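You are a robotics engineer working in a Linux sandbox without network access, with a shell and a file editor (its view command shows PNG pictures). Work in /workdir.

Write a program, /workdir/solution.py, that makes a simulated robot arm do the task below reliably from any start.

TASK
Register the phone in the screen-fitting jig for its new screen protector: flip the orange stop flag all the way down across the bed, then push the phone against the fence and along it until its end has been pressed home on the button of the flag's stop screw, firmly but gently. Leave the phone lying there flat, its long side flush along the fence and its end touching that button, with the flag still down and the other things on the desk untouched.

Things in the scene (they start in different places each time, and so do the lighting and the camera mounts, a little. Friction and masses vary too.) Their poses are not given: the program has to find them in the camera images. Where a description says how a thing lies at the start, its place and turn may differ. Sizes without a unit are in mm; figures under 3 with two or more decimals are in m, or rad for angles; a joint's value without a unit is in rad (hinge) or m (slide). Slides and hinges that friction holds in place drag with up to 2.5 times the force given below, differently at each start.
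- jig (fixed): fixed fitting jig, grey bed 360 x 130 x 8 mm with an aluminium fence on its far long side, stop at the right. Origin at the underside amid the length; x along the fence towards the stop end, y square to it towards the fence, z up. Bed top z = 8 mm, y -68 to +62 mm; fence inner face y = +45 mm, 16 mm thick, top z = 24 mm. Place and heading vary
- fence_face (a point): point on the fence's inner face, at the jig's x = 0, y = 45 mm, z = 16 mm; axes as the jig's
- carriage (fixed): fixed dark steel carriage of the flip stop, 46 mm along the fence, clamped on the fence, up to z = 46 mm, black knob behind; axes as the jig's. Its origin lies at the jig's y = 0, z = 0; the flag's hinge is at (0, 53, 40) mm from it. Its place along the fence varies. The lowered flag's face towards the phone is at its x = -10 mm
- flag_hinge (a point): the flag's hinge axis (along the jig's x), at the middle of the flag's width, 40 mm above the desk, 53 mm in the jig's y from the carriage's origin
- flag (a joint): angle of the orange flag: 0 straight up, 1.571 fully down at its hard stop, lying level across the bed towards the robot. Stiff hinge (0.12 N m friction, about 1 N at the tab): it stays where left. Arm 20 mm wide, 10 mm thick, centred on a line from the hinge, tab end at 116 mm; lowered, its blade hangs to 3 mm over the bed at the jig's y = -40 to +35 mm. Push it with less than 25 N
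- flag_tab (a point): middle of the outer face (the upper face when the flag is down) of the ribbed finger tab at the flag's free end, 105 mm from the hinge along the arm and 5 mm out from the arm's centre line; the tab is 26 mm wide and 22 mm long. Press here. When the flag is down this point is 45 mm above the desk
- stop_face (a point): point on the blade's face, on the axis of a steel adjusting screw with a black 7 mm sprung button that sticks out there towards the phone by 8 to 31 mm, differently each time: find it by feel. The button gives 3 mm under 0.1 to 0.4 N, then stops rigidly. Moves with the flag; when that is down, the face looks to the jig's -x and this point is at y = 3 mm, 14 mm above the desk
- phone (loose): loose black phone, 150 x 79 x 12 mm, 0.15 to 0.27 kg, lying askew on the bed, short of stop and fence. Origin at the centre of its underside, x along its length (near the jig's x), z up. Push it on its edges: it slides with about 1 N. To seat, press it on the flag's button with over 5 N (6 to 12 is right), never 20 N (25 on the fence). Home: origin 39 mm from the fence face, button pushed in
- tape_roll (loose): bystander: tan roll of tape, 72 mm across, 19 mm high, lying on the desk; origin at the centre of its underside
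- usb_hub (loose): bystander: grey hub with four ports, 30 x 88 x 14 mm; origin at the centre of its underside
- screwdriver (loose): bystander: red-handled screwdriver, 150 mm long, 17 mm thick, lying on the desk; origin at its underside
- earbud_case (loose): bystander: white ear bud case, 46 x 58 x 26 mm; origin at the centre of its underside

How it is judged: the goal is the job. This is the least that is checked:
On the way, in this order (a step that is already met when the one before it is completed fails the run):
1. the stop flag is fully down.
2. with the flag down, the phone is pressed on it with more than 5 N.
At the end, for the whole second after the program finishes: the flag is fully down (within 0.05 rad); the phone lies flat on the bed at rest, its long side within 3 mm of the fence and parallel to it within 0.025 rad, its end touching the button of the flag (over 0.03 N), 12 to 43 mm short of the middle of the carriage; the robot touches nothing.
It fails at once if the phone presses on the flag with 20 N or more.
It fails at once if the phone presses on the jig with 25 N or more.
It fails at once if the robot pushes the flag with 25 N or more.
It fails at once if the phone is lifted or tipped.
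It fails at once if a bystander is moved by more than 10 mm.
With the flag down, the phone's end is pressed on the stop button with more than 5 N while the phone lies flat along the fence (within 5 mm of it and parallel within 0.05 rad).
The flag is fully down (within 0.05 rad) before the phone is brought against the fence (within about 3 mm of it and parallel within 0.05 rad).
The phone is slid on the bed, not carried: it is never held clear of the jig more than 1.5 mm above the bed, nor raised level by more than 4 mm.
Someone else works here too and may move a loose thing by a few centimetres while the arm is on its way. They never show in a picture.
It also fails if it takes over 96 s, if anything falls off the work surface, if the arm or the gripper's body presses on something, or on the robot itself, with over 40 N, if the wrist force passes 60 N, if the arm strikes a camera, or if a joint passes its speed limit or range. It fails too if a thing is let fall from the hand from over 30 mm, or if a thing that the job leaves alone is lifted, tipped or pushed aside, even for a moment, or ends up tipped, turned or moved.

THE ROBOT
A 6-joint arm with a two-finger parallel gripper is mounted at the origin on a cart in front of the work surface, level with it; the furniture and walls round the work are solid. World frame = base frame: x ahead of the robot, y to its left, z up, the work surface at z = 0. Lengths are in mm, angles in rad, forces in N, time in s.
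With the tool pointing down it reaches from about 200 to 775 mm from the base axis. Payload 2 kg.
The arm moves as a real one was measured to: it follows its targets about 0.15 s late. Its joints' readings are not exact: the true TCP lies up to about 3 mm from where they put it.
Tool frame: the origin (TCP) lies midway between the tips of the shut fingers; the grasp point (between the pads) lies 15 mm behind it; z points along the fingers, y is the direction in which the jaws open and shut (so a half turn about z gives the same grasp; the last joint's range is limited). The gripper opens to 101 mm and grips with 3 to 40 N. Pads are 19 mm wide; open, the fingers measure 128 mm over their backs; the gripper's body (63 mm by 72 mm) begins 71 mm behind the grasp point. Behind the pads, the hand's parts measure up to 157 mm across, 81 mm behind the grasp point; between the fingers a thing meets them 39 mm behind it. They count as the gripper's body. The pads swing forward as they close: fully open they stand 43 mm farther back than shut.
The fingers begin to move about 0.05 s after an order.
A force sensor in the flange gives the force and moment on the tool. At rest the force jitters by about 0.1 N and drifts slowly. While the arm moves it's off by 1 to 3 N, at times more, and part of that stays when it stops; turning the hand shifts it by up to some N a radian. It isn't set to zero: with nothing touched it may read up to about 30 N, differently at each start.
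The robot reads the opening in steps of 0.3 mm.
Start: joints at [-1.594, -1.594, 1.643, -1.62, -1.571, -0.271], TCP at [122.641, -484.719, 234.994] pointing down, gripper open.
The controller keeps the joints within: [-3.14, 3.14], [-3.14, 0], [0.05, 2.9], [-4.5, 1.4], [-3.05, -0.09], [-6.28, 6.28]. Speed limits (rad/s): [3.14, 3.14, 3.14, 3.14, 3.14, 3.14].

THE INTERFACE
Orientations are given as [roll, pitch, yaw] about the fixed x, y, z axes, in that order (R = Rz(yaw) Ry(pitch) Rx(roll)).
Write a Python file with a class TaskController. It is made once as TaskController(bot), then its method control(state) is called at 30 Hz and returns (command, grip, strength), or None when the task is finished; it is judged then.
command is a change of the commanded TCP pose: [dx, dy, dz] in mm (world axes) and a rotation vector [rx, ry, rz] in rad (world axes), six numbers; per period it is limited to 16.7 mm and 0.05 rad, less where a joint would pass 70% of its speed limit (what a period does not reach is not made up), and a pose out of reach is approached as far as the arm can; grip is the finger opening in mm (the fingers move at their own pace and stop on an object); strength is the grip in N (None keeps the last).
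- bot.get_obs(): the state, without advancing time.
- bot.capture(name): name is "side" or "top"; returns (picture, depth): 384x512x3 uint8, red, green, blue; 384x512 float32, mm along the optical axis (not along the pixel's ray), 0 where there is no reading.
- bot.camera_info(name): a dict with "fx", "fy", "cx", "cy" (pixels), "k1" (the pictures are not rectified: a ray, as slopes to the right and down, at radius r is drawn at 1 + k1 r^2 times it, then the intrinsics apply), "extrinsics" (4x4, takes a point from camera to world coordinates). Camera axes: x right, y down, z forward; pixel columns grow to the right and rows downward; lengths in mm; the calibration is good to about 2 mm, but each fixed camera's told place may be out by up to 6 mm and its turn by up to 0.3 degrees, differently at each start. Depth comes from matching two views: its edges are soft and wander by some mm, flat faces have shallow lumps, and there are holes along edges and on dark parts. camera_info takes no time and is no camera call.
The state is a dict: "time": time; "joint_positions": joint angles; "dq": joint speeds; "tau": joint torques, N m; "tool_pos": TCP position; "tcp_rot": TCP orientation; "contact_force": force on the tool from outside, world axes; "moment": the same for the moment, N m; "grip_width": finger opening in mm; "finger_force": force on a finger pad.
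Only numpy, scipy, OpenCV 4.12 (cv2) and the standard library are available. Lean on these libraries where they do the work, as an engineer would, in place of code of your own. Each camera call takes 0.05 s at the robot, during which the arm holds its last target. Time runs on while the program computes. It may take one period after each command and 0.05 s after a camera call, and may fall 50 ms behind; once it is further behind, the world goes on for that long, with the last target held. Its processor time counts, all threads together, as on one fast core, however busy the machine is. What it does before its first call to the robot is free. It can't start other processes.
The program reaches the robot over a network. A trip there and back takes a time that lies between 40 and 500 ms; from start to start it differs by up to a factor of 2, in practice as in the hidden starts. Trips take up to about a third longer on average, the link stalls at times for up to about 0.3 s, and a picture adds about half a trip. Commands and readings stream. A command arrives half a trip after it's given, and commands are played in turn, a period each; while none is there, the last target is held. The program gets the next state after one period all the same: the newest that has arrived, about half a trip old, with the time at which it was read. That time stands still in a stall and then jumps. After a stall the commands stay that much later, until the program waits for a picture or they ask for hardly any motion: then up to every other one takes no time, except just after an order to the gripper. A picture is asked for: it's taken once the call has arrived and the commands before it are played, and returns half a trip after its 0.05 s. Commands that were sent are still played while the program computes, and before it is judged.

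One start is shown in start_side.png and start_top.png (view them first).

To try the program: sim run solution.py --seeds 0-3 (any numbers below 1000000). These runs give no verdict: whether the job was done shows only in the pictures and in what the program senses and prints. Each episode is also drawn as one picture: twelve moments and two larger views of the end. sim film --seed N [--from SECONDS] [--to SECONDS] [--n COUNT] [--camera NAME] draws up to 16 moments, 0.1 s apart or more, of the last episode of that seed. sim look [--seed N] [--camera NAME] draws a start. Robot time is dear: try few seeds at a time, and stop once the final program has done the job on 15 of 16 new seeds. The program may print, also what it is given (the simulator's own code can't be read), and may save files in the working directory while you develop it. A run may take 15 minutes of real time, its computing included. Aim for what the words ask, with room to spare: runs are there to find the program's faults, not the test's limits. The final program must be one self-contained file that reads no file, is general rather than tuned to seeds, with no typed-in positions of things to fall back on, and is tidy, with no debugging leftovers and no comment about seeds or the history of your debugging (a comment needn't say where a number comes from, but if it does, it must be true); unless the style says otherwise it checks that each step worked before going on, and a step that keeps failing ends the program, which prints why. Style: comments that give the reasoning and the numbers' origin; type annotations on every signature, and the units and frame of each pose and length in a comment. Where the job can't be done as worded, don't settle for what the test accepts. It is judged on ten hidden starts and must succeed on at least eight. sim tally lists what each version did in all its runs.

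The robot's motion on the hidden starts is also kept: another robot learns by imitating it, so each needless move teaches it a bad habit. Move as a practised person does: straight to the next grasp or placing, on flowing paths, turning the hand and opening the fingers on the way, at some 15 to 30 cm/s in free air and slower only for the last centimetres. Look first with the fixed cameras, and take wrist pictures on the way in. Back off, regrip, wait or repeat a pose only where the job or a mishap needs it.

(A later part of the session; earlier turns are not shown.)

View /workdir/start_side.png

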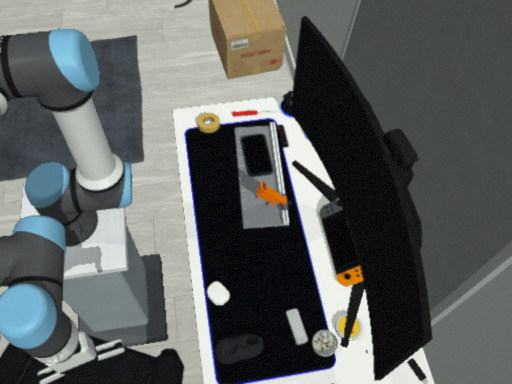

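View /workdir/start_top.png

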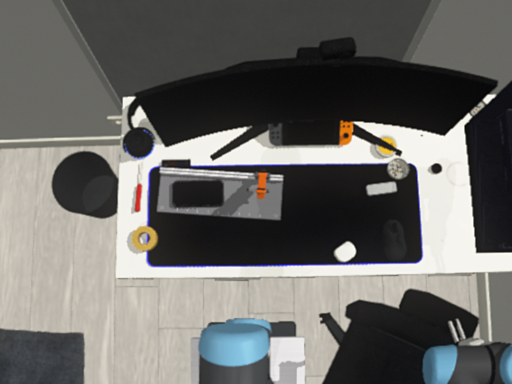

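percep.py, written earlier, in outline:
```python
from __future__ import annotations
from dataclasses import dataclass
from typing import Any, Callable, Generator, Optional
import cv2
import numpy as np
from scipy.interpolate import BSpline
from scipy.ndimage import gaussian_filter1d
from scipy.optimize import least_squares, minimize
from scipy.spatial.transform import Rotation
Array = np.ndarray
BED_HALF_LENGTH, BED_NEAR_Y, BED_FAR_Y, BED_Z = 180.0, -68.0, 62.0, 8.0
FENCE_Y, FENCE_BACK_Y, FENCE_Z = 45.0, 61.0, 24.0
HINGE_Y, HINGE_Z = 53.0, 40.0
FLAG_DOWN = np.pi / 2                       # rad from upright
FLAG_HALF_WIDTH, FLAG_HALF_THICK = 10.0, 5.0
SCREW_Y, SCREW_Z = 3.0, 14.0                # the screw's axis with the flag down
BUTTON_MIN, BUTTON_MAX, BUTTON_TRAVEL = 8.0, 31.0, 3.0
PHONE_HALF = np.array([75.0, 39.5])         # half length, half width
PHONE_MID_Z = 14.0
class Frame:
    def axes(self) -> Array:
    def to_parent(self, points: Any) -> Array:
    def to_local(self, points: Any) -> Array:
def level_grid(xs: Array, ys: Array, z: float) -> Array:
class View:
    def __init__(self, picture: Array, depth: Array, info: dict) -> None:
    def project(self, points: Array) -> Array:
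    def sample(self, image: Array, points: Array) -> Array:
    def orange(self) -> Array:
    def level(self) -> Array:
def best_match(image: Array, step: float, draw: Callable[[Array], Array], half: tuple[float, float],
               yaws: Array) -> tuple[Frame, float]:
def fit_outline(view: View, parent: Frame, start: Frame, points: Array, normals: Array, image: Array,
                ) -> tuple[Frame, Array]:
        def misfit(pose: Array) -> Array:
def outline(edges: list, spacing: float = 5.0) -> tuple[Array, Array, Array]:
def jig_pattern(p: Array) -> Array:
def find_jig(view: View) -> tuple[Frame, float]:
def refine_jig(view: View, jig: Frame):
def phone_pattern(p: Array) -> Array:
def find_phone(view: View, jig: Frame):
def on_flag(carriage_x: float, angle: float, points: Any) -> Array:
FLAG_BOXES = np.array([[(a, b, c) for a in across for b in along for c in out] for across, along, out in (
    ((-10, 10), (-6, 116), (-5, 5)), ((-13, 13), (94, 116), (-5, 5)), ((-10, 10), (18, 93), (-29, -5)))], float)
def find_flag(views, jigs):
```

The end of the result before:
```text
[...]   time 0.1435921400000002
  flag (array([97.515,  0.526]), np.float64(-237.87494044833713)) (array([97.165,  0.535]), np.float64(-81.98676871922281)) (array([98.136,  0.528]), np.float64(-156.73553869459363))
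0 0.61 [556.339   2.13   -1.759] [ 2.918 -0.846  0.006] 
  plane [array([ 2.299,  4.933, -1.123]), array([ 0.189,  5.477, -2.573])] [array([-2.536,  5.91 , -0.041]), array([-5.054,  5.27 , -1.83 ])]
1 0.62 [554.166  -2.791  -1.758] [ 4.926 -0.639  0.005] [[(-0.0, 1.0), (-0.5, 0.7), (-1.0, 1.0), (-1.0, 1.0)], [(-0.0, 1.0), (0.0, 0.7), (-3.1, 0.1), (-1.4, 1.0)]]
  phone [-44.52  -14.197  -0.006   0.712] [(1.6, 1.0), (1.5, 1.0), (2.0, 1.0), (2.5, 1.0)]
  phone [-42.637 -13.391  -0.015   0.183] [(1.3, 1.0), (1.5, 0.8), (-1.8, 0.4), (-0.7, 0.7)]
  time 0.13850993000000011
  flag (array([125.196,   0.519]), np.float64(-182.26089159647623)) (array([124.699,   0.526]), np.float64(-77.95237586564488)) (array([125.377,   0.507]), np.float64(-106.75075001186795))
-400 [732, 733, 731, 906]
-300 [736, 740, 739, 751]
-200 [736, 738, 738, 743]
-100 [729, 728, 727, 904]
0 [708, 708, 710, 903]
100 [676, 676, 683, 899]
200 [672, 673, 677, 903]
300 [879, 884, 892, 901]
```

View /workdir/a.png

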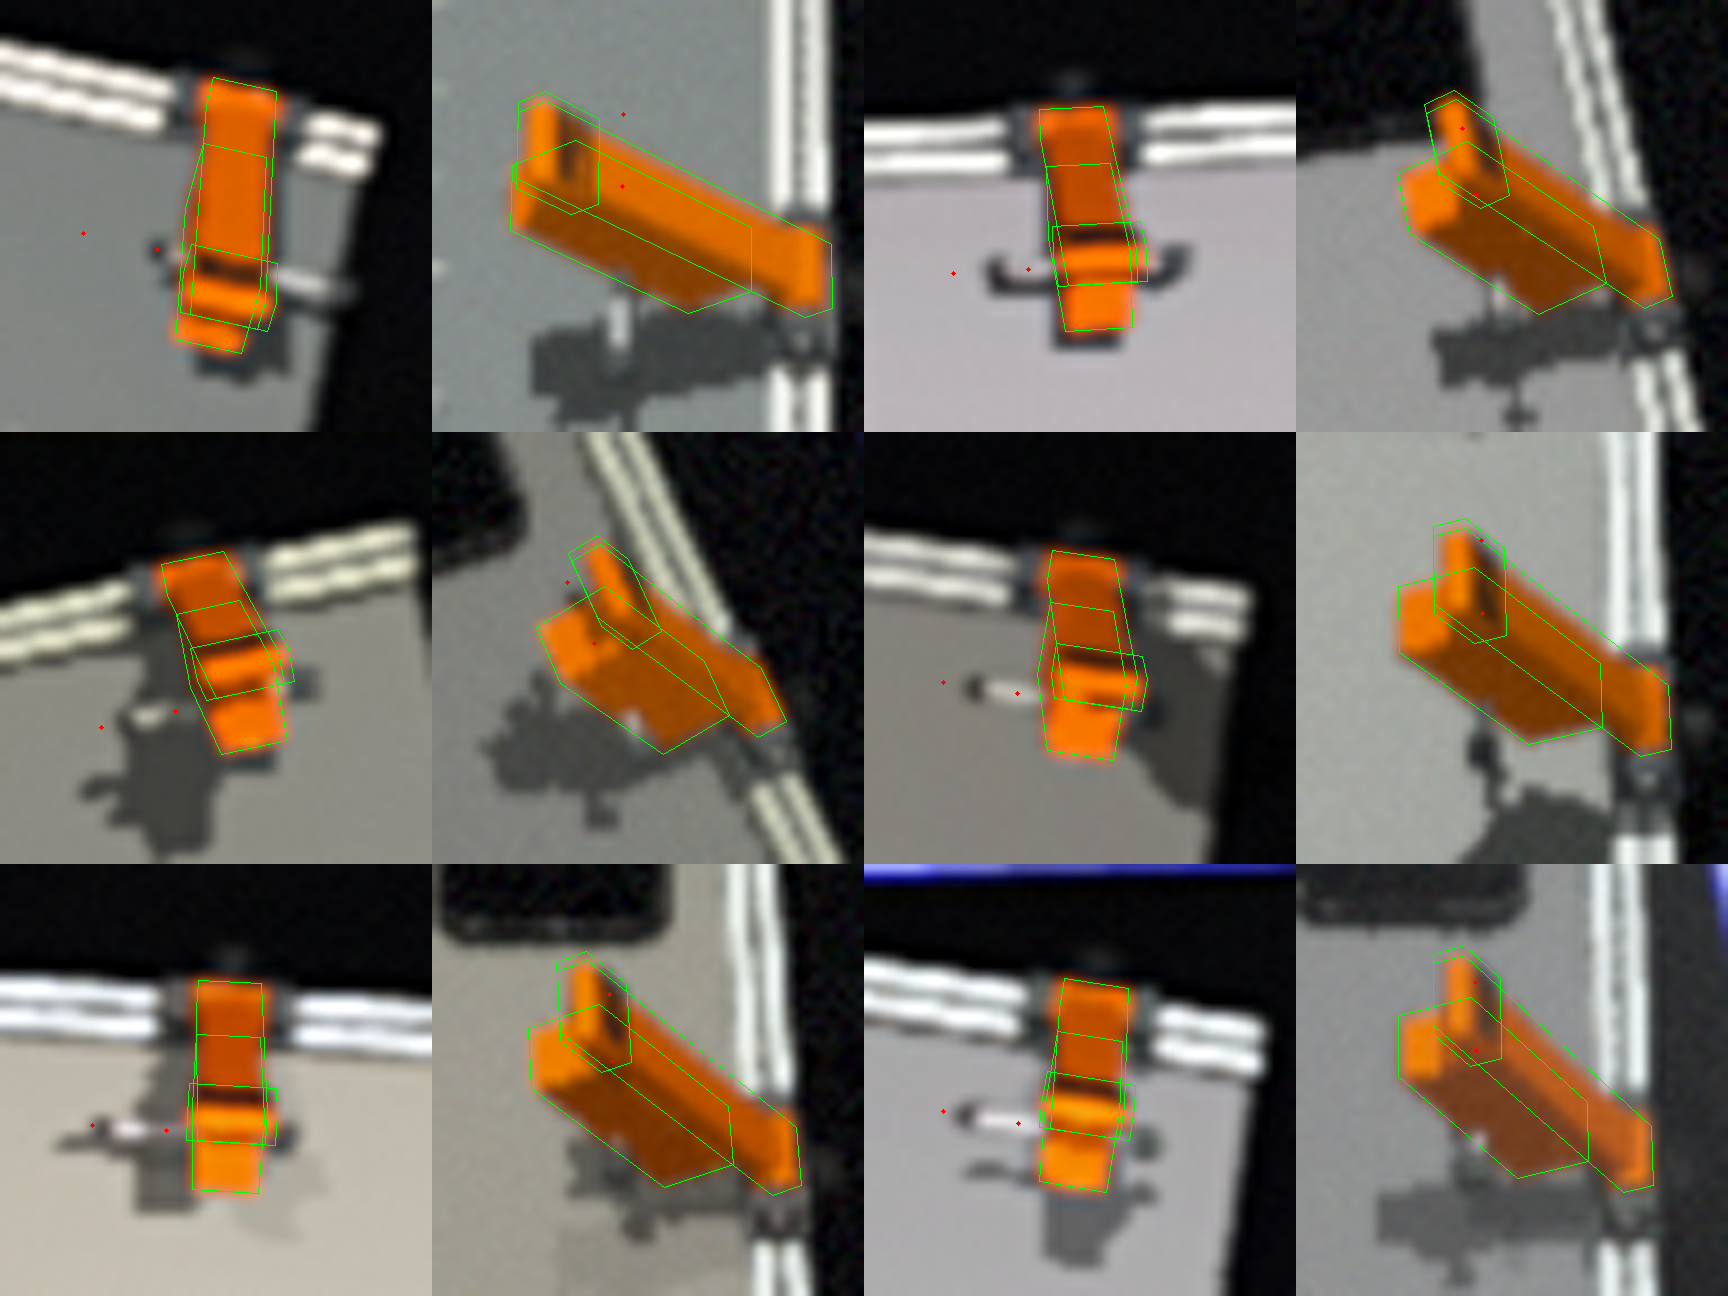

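```bash
cd /workdir; python3 - <<'E'
s=open('percep.py').read()
s=s.replace("zn = 0 if","zn = 8 if").replace("zl = 0 if","zl = 8 if").replace("zr = 0 if","zr = 8 if")
open('percep.py','w').write(s)
E
cat > exp_tail.py <<'E'

import pickle,time,os
class TaskController:
    def __init__(s,bot):
        s.bot=bot; s.g=None; s.log=[]; s.grip=0; s.str=40; s.tag=''; s.pics=[]
    def control(s,st):
        s.st=st
        if s.g is None:
            s.pos=np.array(st['tool_pos']); s.yaw=st['tcp_rot'][2]; s.g=s.job()
        try: p,y=next(s.g)
        except StopIteration:
            pickle.dump((s.log,s.jig.__dict__,s.pics),open('/workdir/data/exp.pkl','wb')); return None
        c=np.r_[p-s.pos,0,0,y-s.yaw]; s.pos=p; s.yaw=y
        s.log.append((s.tag,st,p.copy()))
        return c,s.grip,s.str
    def view(s,n):
        c=s.bot.capture(n); i=s.bot.camera_info(n); s.pics.append((n,c,i)); return View(*c,i)
    def move(s,p,yaw,v=150):
        p=s.jig.to_parent(p); yaw+=s.jig.yaw; a=s.pos.copy(); y0=s.yaw
        n=int(30*max(np.linalg.norm(p-a)/v,abs(yaw-y0)/0.8,0.3))
        for i in range(1,n+1):
            u=(1-np.cos(np.pi*i/n))/2; yield a+(p-a)*u,y0+(yaw-y0)*u
    def wait(s,t):
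        for _ in range(int(t*30)): yield s.pos,s.yaw
    def here(s): return s.jig.to_local(s.pos)
    def touch(s,tag,d,v,f,L):
        yield from s.wait(0.7)
        s.tag=tag
        d=s.jig.axes()@np.array(d,float); f0=s.st['contact_force'].copy()
        for i in range(int(L/v*30)):
            if -(s.st['contact_force']-f0)@d>f: break
            yield s.pos+d*v/30,s.yaw
        yield from s.wait(1.0)
        print(tag,s.here(),s.jig.to_local(s.st['tool_pos']),(s.st['contact_force']-f0)@s.jig.axes(),s.st['grip_width'],s.st['time'])
        s.tag=''
    def job(s):
        V=[s.view(n) for n in('top','side')]
        j,_=find_jig(V[0]); J=[refine_jig(v,j)[0] for v in V]
        s.jig=Frame(*np.mean([[q.x,q.y,q.yaw] for q in J],0))
        (cx,a),_=find_flag(V,J); print(J,cx,a,find_phone(V[0],J[0]))
        tip=lambda a:on_flag(cx,a,[0,104,5])+[0,4,0]
        yield from s.move(tip(a-0.2)+[0,0,35],0,200)
        yield from s.move(tip(a-0.2),0,80)
        s.tag='arc'
        for u in np.linspace(0,1,70): yield s.jig.to_parent(tip(a-0.2+(1.51-a+0.2)*(1-np.cos(np.pi*u))/2)),s.yaw
        yield from s.touch('flag',[0,0,-1],2,4,12)
        s.view('side');print(find_phone(s.view('top'),J[0]))
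        yield from s.move(s.here()+[0,0,20],0)
        ph=find_phone(s.view('top'),J[0])[0]
        yield from s.move([ph.x,ph.y,50],1.57)
        ph2=find_phone(s.view('top'),J[0]);print(ph2)
        for w,z in ((0,25),(50,20),(70,13)):
            s.grip=w; yield from s.wait(0.6)
            yield from s.move([ph.x,ph.y,z],1.57,50)
            yield from s.touch('w%d'%w,[0,0,-1],2,1.5,14)
            zc=s.here()[2]
            yield from s.move(s.here()+[0,0,5],1.57)
        yield from s.move(s.here()+[0,0,15],1.57)
        c=ph.to_parent([-75,-39.5,0])+[25,17,0]
        yaw=np.radians(55)
        yield from s.move(c+[-14,-14,zc+20],yaw)
        s.view('side');print(find_phone(s.view('top'),J[0]))
        yield from s.move(c+[-14,-14,zc+3],yaw)
        yield from s.touch('down',[0,0,-1],4,2,10)
        yield from s.touch('fence',[0,1,0],3,4,60)
        yield from s.move(s.here()+[0,-2,0],yaw)
        s.view('side');print(find_phone(s.view('top'),J[0]))
        s.tag='slide'
        yield from s.move([cx-41-150+25-14,*s.here()[1:]],yaw,40)
        s.str=8
        yield from s.touch('button',[1,0,0],2.5,6,50)
        s.view('side');print(find_phone(s.view('top'),J[0]))
        s.tag='back'
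        yield from s.move(s.here()+[-8,-6,0],yaw,10)
        yield from s.move(s.here()+[-20,-20,80],yaw)
        s.view('side');print(find_phone(s.view('top'),J[0]))
E
cat percep.py exp_tail.py > exp.py; sim run exp.py --seeds 0; ls pics; python3 -c "import matplotlib; print('mpl')"
```

```text
seed 0: ran (78.73 s, 0.39 s of it while the program computed)
  peaks (forces smoothed over 0.04 s; joint_speed as a share of its limit): {'wrist_N': 14.6, 'joint_speed': 0.48}
  printed:
    /workdir/exp.py:187: RuntimeWarning: All-NaN slice encountered
      return f, score, [(round(float(np.nanmedian(r[side == k])), 1), round(float(np.mean(np.abs(r[side == k]) < 3)), 1)) for k in range(4)]
    [Frame(x=np.float64(510.1766712056161), y=np.float64(-63.067969838181085), yaw=np.float64(-1.7867474712860827)), Frame(x=np.float64(502.32148581597374), y=np.float64(-60.82954584684233), yaw=np.float64(-1.7808258719650516))] 135.7354736328125 0.7214270019531248 (Frame(x=np.float64(-55.20399783832771), y=np.float64(-8.332595882768373), yaw=np.float64(-0.09764439597277158)), np.float32(0.7171127), [(1.0, 1.0), (1.0, 1.0), (0.5, 1.0), (0.5, 1.0)])
    flag [135.73547363 -46.50406273  42.44301934] [135.81503121 -46.36617894  42.98755843] [-1.70436777 -7.70644115 11.56868107] 0.0 11.8333
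    (Frame(x=np.float64(-55.20140552801043), y=np.float64(-8.324583235922137), yaw=np.float64(-0.09873573164673081)), np.float32(0.7169329), [(1.0, 1.0), (1.0, 1.0), (0.5, 1.0), (0.5, 1.0)])
    (Frame(x=np.float64(-10.0), y=np.float64(6.0), yaw=np.float64(-0.09999999999999953)), np.float32(0.051923625), [(nan, 0.0), (nan, 0.0), (nan, 0.0), (nan, 0.0)])
    w0 [-55.21322109  -8.32889927  16.86666667] [-55.19374931  -7.94871443  17.46509884] [-0.53567989 -3.36888886 10.27839321] 0.0 22.1833
    w50 [-55.21322109  -8.32889927   9.13333333] [-55.22813054  -7.95172269   9.70518993] [ 0.09184905 -2.85402416 10.30796595] 50.071000000000005 30.5167
    w70 [-55.21322109  -8.32889927   1.53333333] [-55.22840427  -8.04660737   1.99454229] [ 0.59628916 -2.74303441  9.16909075] 69.97500000000001 39.15
    (Frame(x=np.float64(-55.866902230112444), y=np.float64(-8.075739086526793), yaw=np.float64(-0.10095573038475895)), np.float32(0.5568431), [(1.8, 0.1), (0.2, 1.0), (nan, 0.0), (0.0, 0.9)])
    down [-122.72057943  -37.29520476   -5.46666667] [-122.69083971  -37.27990443   -5.44765495] [-0.18022633  0.08903726  0.13671723] 69.97500000000001 45.6
    fence [-122.72057943  -19.89520476   -5.46666667] [-122.69280995  -21.07845266   -5.78475494] [  0.70237606 -12.43673419   6.69302299] 70.286 53.0917
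    (Frame(x=np.float64(-59.73409244161198), y=np.float64(4.4571274247794115), yaw=np.float64(-0.00713127439760411)), np.float32(0.5584893), [(4.6, 0.0), (0.3, 0.9), (nan, 0.0), (-0.1, 1.0)])
    button [ -2.0978597  -21.89520476  -5.46666667] [ -3.1611173  -21.94554149  -5.500337  ] [-7.65989278  0.09212708  1.09831299] 69.97500000000001 74.3833
    (Frame(x=np.float64(45.77827178371089), y=np.float64(5.061906514480774), yaw=np.float64(0.00033801513184797356)), np.float32(0.37651855), [(1.1, 0.5), (1.0, 0.5), (nan, 0.0), (0.1, 0.9)])
    (Frame(x=np.float64(44.358704025000755), y=np.float64(4.428923177044542), yaw=np.float64(0.011946382999026277)), np.float32(0.54013735), [(0.9, 0.8), (0.8, 0.8), (nan, 0.0), (0.0, 1.0)])
seed 0 drawn, picture: /workdir/pics/film_7_0.png
1 run
film_7_0.png
Traceback (most recent call last):
  File "<string>", line 1, in <module>
    import matplotlib; print('mpl')
    ^^^^^^^^^^^^^^^^^
ModuleNotFoundError: No module named 'matplotlib'
```

View /workdir/pics/film_7_0.png

```bash
cd /workdir; cat > t2.py <<'E'
from percep import *
import pickle
np.set_printoptions(precision=2,suppress=True,linewidth=160)
log,j,pics=pickle.load(open('data/exp.pkl','rb')); j=Frame(**j)
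for tag,sl in (('arc',slice(0,None,5)),('flag',slice(-48,-18,2)),('w70',slice(-48,-18,3)),('fence',slice(0,-52,10)),('fence',slice(-52,-16,2)),('slide',slice(0,80,5)),('button',slice(-130,-64,6)),('button',slice(-64,-10,2)),('back',slice(0,40,2))):
    L=[l for l in log if l[0]==tag]; f0=L[0][1]['contact_force']; print(tag)
    for _,st,p in L[sl]: print(' %.2f'%st['time'],j.to_local(p),j.to_local(st['tool_pos']),(st['contact_force']-f0)@j.axes(),round(st['grip_width'],1),round(st['finger_force'],1))
T=[]
for n,c,i in pics:
    v=View(*c,i); T.append(v.sample(v.rgb,j.to_parent(level_grid(np.arange(-250,230,.8),np.arange(110,-150,-.8),14)))[...,::-1])
while len(T)%3:T.append(T[0]*0)
cv2.imwrite('a.png',np.vstack([np.hstack(T[i:i+3]) for i in range(0,len(T),3)]).astype('u1'))
E
python3 t2.py
```

View /workdir/a.png

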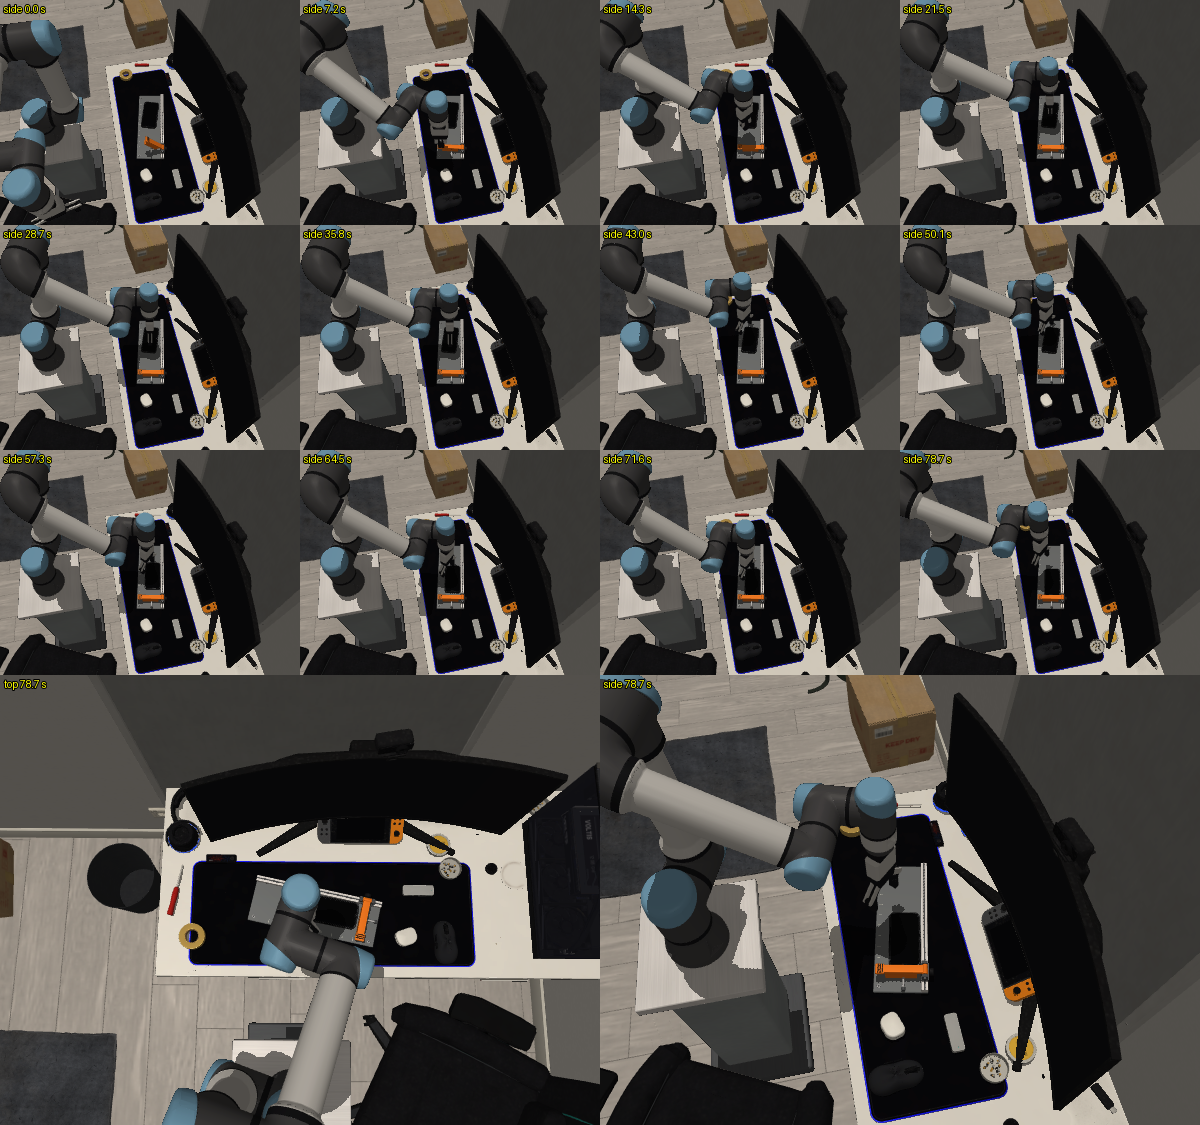

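```text
arc
 3.36 [135.74   9.53 132.67] [135.95   9.64 159.63] [0. 0. 0.] -0.0 0.0
 3.53 [135.74   8.35 132.06] [135.78   9.54 141.43] [-1.05  0.48 -1.38] -0.0 0.0
 3.70 [135.74   4.93 130.16] [135.76   9.4  133.67] [-0.68  0.14 -0.54] -0.0 0.0
 3.87 [135.74  -0.43 126.85] [135.76   8.14 132.06] [-0.52  0.42 -0.46] -0.0 0.0
 4.03 [135.74  -7.21 121.96] [135.8    4.81 130.06] [-0.95  0.19 -0.12] -0.0 0.0
 4.20 [135.74 -14.77 115.44] [135.79  -0.45 126.77] [-0.66  0.79 -0.09] -0.0 0.0
 4.37 [135.74 -22.39 107.37] [135.79  -6.98 122.05] [-0.94  1.86  1.05] -0.0 1.1
 4.53 [135.74 -29.41  98.09] [135.76 -14.22 115.64] [-1.27  3.49 -0.32] -0.0 1.1
 4.70 [135.74 -35.32  88.14] [135.78 -21.73 107.67] [-0.8   3.23  0.59] -0.0 1.1
 4.86 [135.74 -39.86  78.21] [135.79 -28.36  98.96] [-0.62  3.4   0.23] -0.0 1.1
 5.03 [135.74 -42.99  69.03] [135.77 -34.62  88.56] [-0.95  3.52  0.71] -0.0 1.1
 5.20 [135.74 -44.92  61.29] [135.77 -39.14  78.75] [-0.71  3.    0.58] -0.0 1.1
 5.37 [135.74 -45.95  55.53] [135.76 -42.34  69.63] [-1.25  2.77  1.61] -0.0 1.1
 5.53 [135.74 -46.41  52.16] [135.75 -44.35  61.92] [-1.02  2.78  1.32] -0.0 1.1
 5.70 [135.74 -46.5   51.31] [135.77 -45.45  56.18] [-1.13  2.38  1.51] -0.0 1.1
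 5.87 [135.74 -46.5   51.31] [135.78 -45.99  52.77] [-1.15  2.52  1.77] -0.0 1.0
 6.03 [135.74 -46.5   51.31] [135.78 -46.09  51.74] [-1.19  2.46  1.61] -0.0 1.0
 6.20 [135.74 -46.5   51.31] [135.78 -46.13  51.58] [-1.31  2.33  1.66] -0.0 1.0
 6.37 [135.74 -46.5   51.31] [135.77 -46.12  51.57] [-1.15  2.22  1.61] -0.0 1.0
flag
 10.22 [135.74 -46.5   43.58] [135.78 -46.46  44.39] [ 0.11 -3.03  0.79] 0.0 1.1
 10.30 [135.74 -46.5   43.44] [135.74 -46.51  44.19] [ 0.41 -2.81  0.84] 0.0 1.1
 10.37 [135.74 -46.5   43.31] [135.76 -46.5   44.08] [ 0.34 -3.16  0.83] 0.0 1.1
 10.43 [135.74 -46.5   43.18] [135.75 -46.49  43.97] [ 0.22 -2.71  0.76] 0.0 1.1
 10.49 [135.74 -46.5   43.04] [135.77 -46.5   43.83] [ 0.36 -3.09  0.5 ] 0.0 1.1
 10.57 [135.74 -46.5   42.91] [135.77 -46.51  43.66] [ 0.36 -3.18  0.62] 0.0 1.1
 10.63 [135.74 -46.5   42.78] [135.78 -46.52  43.53] [ 0.26 -3.    0.91] 0.0 1.1
 10.70 [135.74 -46.5   42.64] [135.76 -46.51  43.42] [-0.02 -3.02  1.19] 0.0 1.4
 10.77 [135.74 -46.5   42.51] [135.79 -46.5   43.33] [-0.33 -4.08  3.31] 0.0 2.3
 10.83 [135.74 -46.5   42.44] [135.8  -46.45  43.27] [-0.41 -4.7   4.9 ] 0.0 3.2
 10.90 [135.74 -46.5   42.44] [135.79 -46.43  43.2 ] [-0.97 -5.23  6.67] 0.0 4.0
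 10.97 [135.74 -46.5   42.44] [135.81 -46.44  43.13] [-1.17 -6.09  8.18] 0.0 4.8
 11.03 [135.74 -46.5   42.44] [135.8  -46.41  43.07] [-1.25 -6.72  9.79] 0.0 5.7
 11.10 [135.74 -46.5   42.44] [135.83 -46.38  43.05] [-1.32 -7.16 10.99] 0.0 6.3
 11.16 [135.74 -46.5   42.44] [135.82 -46.4   42.97] [-1.57 -7.69 11.43] 0.0 6.5
w70
 37.54 [-55.21  -8.33   2.67] [-55.21  -8.28   3.38] [0.38 0.2  0.55] 70.0 0.0
 37.65 [-55.21  -8.33   2.47] [-55.18  -8.31   3.16] [ 0.34 -0.01  0.97] 70.0 0.0
 37.75 [-55.21  -8.33   2.27] [-55.17  -8.32   2.95] [0.52 0.21 0.72] 70.0 0.0
 37.85 [-55.21  -8.33   2.07] [-55.22  -8.33   2.75] [ 0.41 -0.09  0.89] 70.0 0.0
 37.95 [-55.21  -8.33   1.87] [-55.19  -8.3    2.57] [0.05 0.02 0.97] 70.0 0.0
 38.05 [-55.21  -8.33   1.67] [-55.18  -8.31   2.39] [ 0.42 -0.23  0.66] 70.0 0.0
 38.15 [-55.21  -8.33   1.53] [-55.2   -8.31   2.19] [ 0.51 -0.64  2.19] 70.0 0.8
 38.25 [-55.21  -8.33   1.53] [-55.22  -8.26   2.1 ] [ 0.72 -1.55  4.93] 70.0 2.2
 38.35 [-55.21  -8.33   1.53] [-55.21  -8.13   2.04] [ 0.66 -1.95  7.71] 70.0 3.5
 38.44 [-55.21  -8.33   1.53] [-55.18  -8.04   2.02] [ 0.71 -2.19  8.9 ] 70.0 4.1
fence
 46.30 [-122.72  -37.2    -5.47] [-122.71  -37.28   -5.43] [0. 0. 0.] 70.0 0.0
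 46.63 [-122.72  -36.2    -5.47] [-122.73  -37.12   -5.42] [0.09 0.07 0.42] 70.0 0.0
 46.97 [-122.72  -35.2    -5.47] [-122.67  -36.2    -5.47] [-0.14 -0.26  0.09] 70.0 0.0
 47.30 [-122.72  -34.2    -5.47] [-122.69  -35.15   -5.41] [-0.28 -0.54  0.26] 70.0 0.0
 47.63 [-122.72  -33.2    -5.47] [-122.66  -34.19   -5.45] [ 0.06 -0.48 -0.08] 70.0 0.0
 47.97 [-122.72  -32.2    -5.47] [-122.67  -33.15   -5.42] [-0.05 -0.28  0.01] 70.0 0.0
 48.30 [-122.72  -31.2    -5.47] [-122.72  -32.17   -5.4 ] [ 0.14 -0.58  0.23] 70.0 0.0
 48.63 [-122.72  -30.2    -5.47] [-122.74  -31.26   -5.46] [ 0.07 -0.87  0.02] 70.0 0.3
 48.97 [-122.72  -29.2    -5.47] [-122.71  -30.26   -5.47] [-0.36 -1.01  0.02] 70.0 0.3
 49.30 [-122.72  -28.2    -5.47] [-122.72  -29.22   -5.45] [-0.31 -0.89  0.49] 70.0 0.3
 49.63 [-122.72  -27.2    -5.47] [-122.71  -28.24   -5.45] [-0.21 -0.94 -0.12] 70.0 0.3
 49.97 [-122.72  -26.2    -5.47] [-122.75  -27.26   -5.48] [-0.11 -1.21 -0.04] 70.0 0.4
 50.30 [-122.72  -25.2    -5.47] [-122.65  -26.51   -5.53] [ 0.63 -3.01  1.03] 70.0 1.3
 50.62 [-122.72  -24.2    -5.47] [-122.66  -25.51   -5.57] [ 0.27 -3.02  1.03] 70.0 1.2
 50.97 [-122.72  -23.2    -5.47] [-122.64  -24.54   -5.56] [ 0.5  -2.83  0.57] 70.0 1.0
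 51.30 [-122.72  -22.2    -5.47] [-122.62  -23.77   -5.51] [ 0.31 -2.59  0.63] 70.0 1.0
fence
 51.37 [-122.72  -22.     -5.47] [-122.65  -23.55   -5.51] [ 0.37 -2.23  0.45] 70.0 1.0
 51.43 [-122.72  -21.8    -5.47] [-122.65  -23.34   -5.52] [ 0.42 -2.55  0.37] 70.0 1.0
 51.50 [-122.72  -21.6    -5.47] [-122.65  -23.18   -5.54] [ 0.32 -2.47  0.47] 70.0 0.9
 51.57 [-122.72  -21.4    -5.47] [-122.65  -22.97   -5.56] [ 0.13 -2.55  0.29] 70.0 0.9
 51.63 [-122.72  -21.2    -5.47] [-122.66  -22.77   -5.54] [ 0.01 -2.36  0.43] 70.0 0.9
 51.69 [-122.72  -21.     -5.47] [-122.62  -22.56   -5.51] [ 0.4  -2.38  0.61] 70.0 0.9
 51.77 [-122.72  -20.8    -5.47] [-122.68  -22.38   -5.53] [ 0.52 -2.37  0.59] 70.0 0.9
 51.83 [-122.72  -20.6    -5.47] [-122.62  -22.14   -5.53] [ 0.6  -2.35  0.45] 70.0 0.9
 51.90 [-122.72  -20.4    -5.47] [-122.67  -22.     -5.57] [ 0.56 -2.51  0.15] 70.0 0.9
 51.97 [-122.72  -20.2    -5.47] [-122.65  -21.78   -5.56] [ 0.44 -2.29  0.16] 70.0 0.9
 52.03 [-122.72  -20.     -5.47] [-122.61  -21.58   -5.54] [ 0.6  -3.1   0.58] 70.0 1.3
 52.09 [-122.72  -19.9    -5.47] [-122.64  -21.54   -5.61] [ 0.61 -4.53  1.21] 70.0 1.9
 52.17 [-122.72  -19.9    -5.47] [-122.66  -21.43   -5.62] [ 0.73 -5.47  2.21] 70.0 2.6
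 52.23 [-122.72  -19.9    -5.47] [-122.67  -21.36   -5.64] [ 0.62 -7.04  3.17] 70.0 3.2
 52.30 [-122.72  -19.9    -5.47] [-122.67  -21.28   -5.7 ] [ 1.01 -8.26  4.05] 70.0 3.9
 52.37 [-122.72  -19.9    -5.47] [-122.65  -21.2    -5.72] [ 0.77 -9.69  4.76] 70.0 4.6
 52.43 [-122.72  -19.9    -5.47] [-122.66  -21.14   -5.75] [  0.64 -11.21   6.06] 70.0 5.2
 52.50 [-122.72  -19.9    -5.47] [-122.68  -21.13   -5.77] [  0.72 -11.85   6.47] 70.0 5.7
slide
 53.40 [-122.66  -21.9    -5.47] [-122.7   -21.15   -5.77] [0. 0. 0.] 70.3 5.4
 54.14 [-120.67  -21.9    -5.47] [-122.71  -21.9    -5.45] [-0.38 10.69 -6.55] 70.0 0.2
 54.31 [-115.96  -21.9    -5.47] [-122.44  -21.92   -5.46] [-1.07 10.52 -6.1 ] 70.0 0.1
 54.48 [-108.89  -21.9    -5.47] [-120.41  -21.93   -5.48] [-1.61 10.54 -6.37] 70.0 0.1
 54.64 [-99.96 -21.9   -5.47] [-115.82  -21.9    -5.46] [-1.6  10.89 -6.03] 70.0 0.1
 54.80 [-89.84 -21.9   -5.47] [-109.28  -21.89   -5.45] [-2.21 10.82 -6.07] 70.0 0.4
 54.97 [-79.25 -21.9   -5.47] [-100.56  -21.89   -5.44] [-1.97 10.51 -6.19] 70.0 0.5
 55.14 [-68.97 -21.9   -5.47] [-90.07 -21.94  -5.48] [-1.69 10.87 -6.19] 70.0 0.5
 55.31 [-59.75 -21.9   -5.47] [-79.56 -21.9   -5.46] [-1.83 10.94 -5.98] 70.0 0.5
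 55.48 [-52.26 -21.9   -5.47] [-69.33 -21.93  -5.48] [-2.04 10.79 -5.8 ] 70.0 0.5
 55.64 [-47.05 -21.9   -5.47] [-60.2  -21.89  -5.45] [-1.71 10.9  -6.06] 70.0 0.5
 55.81 [-44.49 -21.9   -5.47] [-52.71 -21.89  -5.46] [-2.03 10.79 -6.68] 70.0 0.5
 55.98 [-44.26 -21.9   -5.47] [-47.5  -21.94  -5.49] [-1.85 10.62 -6.16] 70.0 0.4
 56.14 [-44.26 -21.9   -5.47] [-44.9  -21.93  -5.48] [-1.71 10.77 -6.27] 70.0 0.4
 56.31 [-44.26 -21.9   -5.47] [-44.4  -21.93  -5.47] [-1.64 11.35 -6.42] 70.0 0.4
 56.48 [-44.26 -21.9   -5.47] [-44.3  -21.9   -5.44] [-1.8  10.99 -6.29] 70.0 0.4
button
 70.14 [-10.35 -21.9   -5.47] [-11.28 -21.92  -5.46] [-0.33  0.24  0.27] 70.0 0.4
 70.34 [ -9.85 -21.9   -5.47] [-10.76 -21.89  -5.44] [-0.09 -0.13  0.52] 70.0 0.4
 70.53 [ -9.35 -21.9   -5.47] [-10.28 -21.9   -5.46] [-0.89  0.2   0.31] 70.0 0.4
 70.74 [ -8.85 -21.9   -5.47] [ -9.75 -21.9   -5.45] [-0.31 -0.16  0.72] 70.0 0.4
 70.94 [ -8.35 -21.9   -5.47] [ -9.26 -21.88  -5.42] [-0.04  0.13  0.31] 70.0 0.4
 71.14 [ -7.85 -21.9   -5.47] [ -8.75 -21.89  -5.44] [-0.24 -0.32  0.29] 70.0 0.4
 71.34 [ -7.35 -21.9   -5.47] [ -8.28 -21.89  -5.44] [-0.39  0.04  0.62] 70.0 0.5
 71.54 [ -6.85 -21.9   -5.47] [ -7.78 -21.88  -5.44] [-0.28 -0.04  0.61] 70.0 0.5
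 71.74 [ -6.35 -21.9   -5.47] [ -7.26 -21.89  -5.44] [-0.18  0.06  0.4 ] 70.0 0.5
 71.94 [ -5.85 -21.9   -5.47] [ -6.8  -21.9   -5.47] [-0.46  0.19  0.52] 70.0 0.5
 72.14 [ -5.35 -21.9   -5.47] [ -6.31 -21.91  -5.46] [-0.62  0.31  0.54] 70.0 0.5
button
 72.34 [ -4.85 -21.9   -5.47] [ -5.82 -21.9   -5.46] [-0.79  0.39  0.37] 70.0 0.6
 72.41 [ -4.68 -21.9   -5.47] [ -5.66 -21.92  -5.48] [-1.13  0.24  0.11] 70.0 0.8
 72.47 [ -4.51 -21.9   -5.47] [ -5.57 -21.91  -5.49] [-1.74  0.22  0.71] 70.0 0.9
 72.54 [ -4.35 -21.9   -5.47] [ -5.42 -21.87  -5.45] [-1.71  0.42  0.78] 70.0 1.1
 72.61 [ -4.18 -21.9   -5.47] [ -5.29 -21.86  -5.42] [-2.01  0.15  0.6 ] 70.0 1.2
 72.67 [ -4.01 -21.9   -5.47] [ -5.16 -21.88  -5.44] [-2.43  0.01  0.85] 70.0 1.4
 72.74 [ -3.85 -21.9   -5.47] [ -5.05 -21.88  -5.44] [-2.63  0.47  0.57] 70.0 1.5
 72.80 [ -3.68 -21.9   -5.47] [ -4.94 -21.91  -5.46] [-2.61  0.03  0.79] 70.0 1.7
 72.88 [ -3.51 -21.9   -5.47] [ -4.8  -21.89  -5.45] [-3.66  0.22  0.76] 70.0 1.9
 72.94 [ -3.35 -21.9   -5.47] [ -4.68 -21.89  -5.44] [-3.69  0.2   0.77] 70.0 2.0
 73.01 [ -3.18 -21.9   -5.47] [ -4.56 -21.94  -5.48] [-4.1   0.1   0.83] 70.0 2.2
 73.07 [ -3.01 -21.9   -5.47] [ -4.48 -21.92  -5.46] [-4.75  0.39  0.85] 70.0 2.3
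 73.13 [ -2.85 -21.9   -5.47] [ -4.33 -21.92  -5.47] [-4.75 -0.09  0.74] 70.0 2.5
 73.21 [ -2.68 -21.9   -5.47] [ -4.2  -21.91  -5.48] [-5.05 -0.06  0.94] 70.0 2.7
 73.27 [ -2.51 -21.9   -5.47] [ -4.07 -21.94  -5.49] [-5.36  0.09  0.85] 70.0 2.9
 73.34 [ -2.35 -21.9   -5.47] [ -3.94 -21.92  -5.48] [-5.72 -0.02  0.76] 70.0 3.0
 73.41 [ -2.18 -21.9   -5.47] [ -3.78 -21.93  -5.47] [-5.85  0.16  0.75] 70.0 3.2
 73.47 [ -2.1  -21.9   -5.47] [ -3.67 -21.93  -5.5 ] [-6.06  0.13  1.07] 70.0 3.4
 73.53 [ -2.1  -21.9   -5.47] [ -3.58 -21.99  -5.52] [-6.68  0.07  0.88] 70.0 3.5
 73.61 [ -2.1  -21.9   -5.47] [ -3.44 -21.94  -5.51] [-6.85  0.12  0.84] 70.0 3.7
 73.67 [ -2.1  -21.9   -5.47] [ -3.32 -21.96  -5.5 ] [-7.53 -0.01  0.94] 70.0 3.9
 73.74 [ -2.1  -21.9   -5.47] [ -3.2  -21.93  -5.47] [-7.78  0.31  1.04] 70.0 4.0
 73.81 [ -2.1  -21.9   -5.47] [ -3.17 -21.96  -5.52] [-7.85 -0.14  0.85] 70.0 4.1
 73.87 [ -2.1  -21.9   -5.47] [ -3.17 -21.94  -5.5 ] [-7.85  0.01  0.95] 70.0 4.1
 73.94 [ -2.1  -21.9   -5.47] [ -3.16 -21.98  -5.53] [-8.06  0.05  0.98] 70.0 4.1
 74.01 [ -2.1  -21.9   -5.47] [ -3.15 -21.95  -5.52] [-7.69  0.18  1.02] 70.0 4.1
 74.08 [ -2.1  -21.9   -5.47] [ -3.14 -21.94  -5.5 ] [-7.81 -0.13  0.77] 70.0 4.1
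back
 74.38 [ -2.12 -21.91  -5.47] [ -3.16 -21.95  -5.5 ] [0. 0. 0.] 70.0 4.1
 75.18 [ -2.29 -22.04  -5.47] [ -3.13 -21.95  -5.5 ] [-0.07 -0.2  -0.1 ] 70.0 4.1
 75.24 [ -2.63 -22.3   -5.47] [ -3.15 -21.97  -5.5 ] [-0.22 -0.11  0.06] 70.0 4.1
 75.32 [ -3.13 -22.67  -5.47] [ -3.13 -21.95  -5.51] [-0.29 -0.2   0.06] 70.0 4.1
 75.38 [ -3.75 -23.13  -5.47] [ -3.19 -21.97  -5.52] [-0.14  0.    0.02] 70.0 4.0
 75.44 [ -4.47 -23.67  -5.47] [ -3.25 -22.    -5.5 ] [ 0.24  0.34 -0.45] 70.0 3.8
 75.52 [ -5.27 -24.27  -5.47] [ -3.37 -22.15  -5.49] [ 1.67  0.4  -0.58] 70.0 3.4
 75.58 [ -6.1  -24.9   -5.47] [ -3.56 -22.39  -5.47] [ 2.21  0.59 -0.34] 70.0 2.9
 75.64 [ -6.93 -25.52  -5.47] [ -3.9  -22.71  -5.47] [ 3.33  0.62 -0.26] 70.0 2.5
 75.72 [ -7.72 -26.12  -5.47] [ -4.4  -23.23  -5.47] [ 4.77  0.42 -0.53] 70.0 1.8
 75.78 [ -8.45 -26.66  -5.47] [ -4.96 -23.7   -5.42] [ 6.01  0.49 -0.22] 70.0 1.2
 75.85 [ -9.07 -27.12  -5.47] [ -5.59 -24.33  -5.45] [ 7.26  0.24 -0.32] 70.0 0.5
 75.91 [ -9.56 -27.49  -5.47] [ -6.12 -24.83  -5.42] [ 8.49  0.34 -0.7 ] 70.0 0.0
 75.98 [ -9.9  -27.75  -5.47] [ -6.95 -25.51  -5.44] [ 8.68  0.17 -0.72] 70.0 0.0
 76.05 [-10.08 -27.88  -5.47] [ -7.72 -26.13  -5.44] [ 8.7   0.17 -0.46] 70.0 0.0
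 76.12 [-10.29 -28.09  -4.7 ] [ -8.43 -26.67  -5.48] [ 8.74  0.13 -0.59] 70.0 0.0
 76.18 [-11.78 -29.58   1.27] [ -9.   -27.09  -5.45] [ 8.94  0.17 -1.11] 70.0 0.0
 76.25 [-14.54 -32.34  12.31] [ -9.46 -27.45  -5.44] [ 8.69  0.34 -0.88] 70.0 0.0
 76.32 [-18.15 -35.94  26.73] [ -9.8  -27.69  -5.45] [ 8.64 -0.07 -0.77] 70.0 0.0
 76.38 [-22.05 -39.85  42.34] [-10.03 -27.97  -5.09] [ 8.89  0.28 -0.97] 70.0 0.0
```

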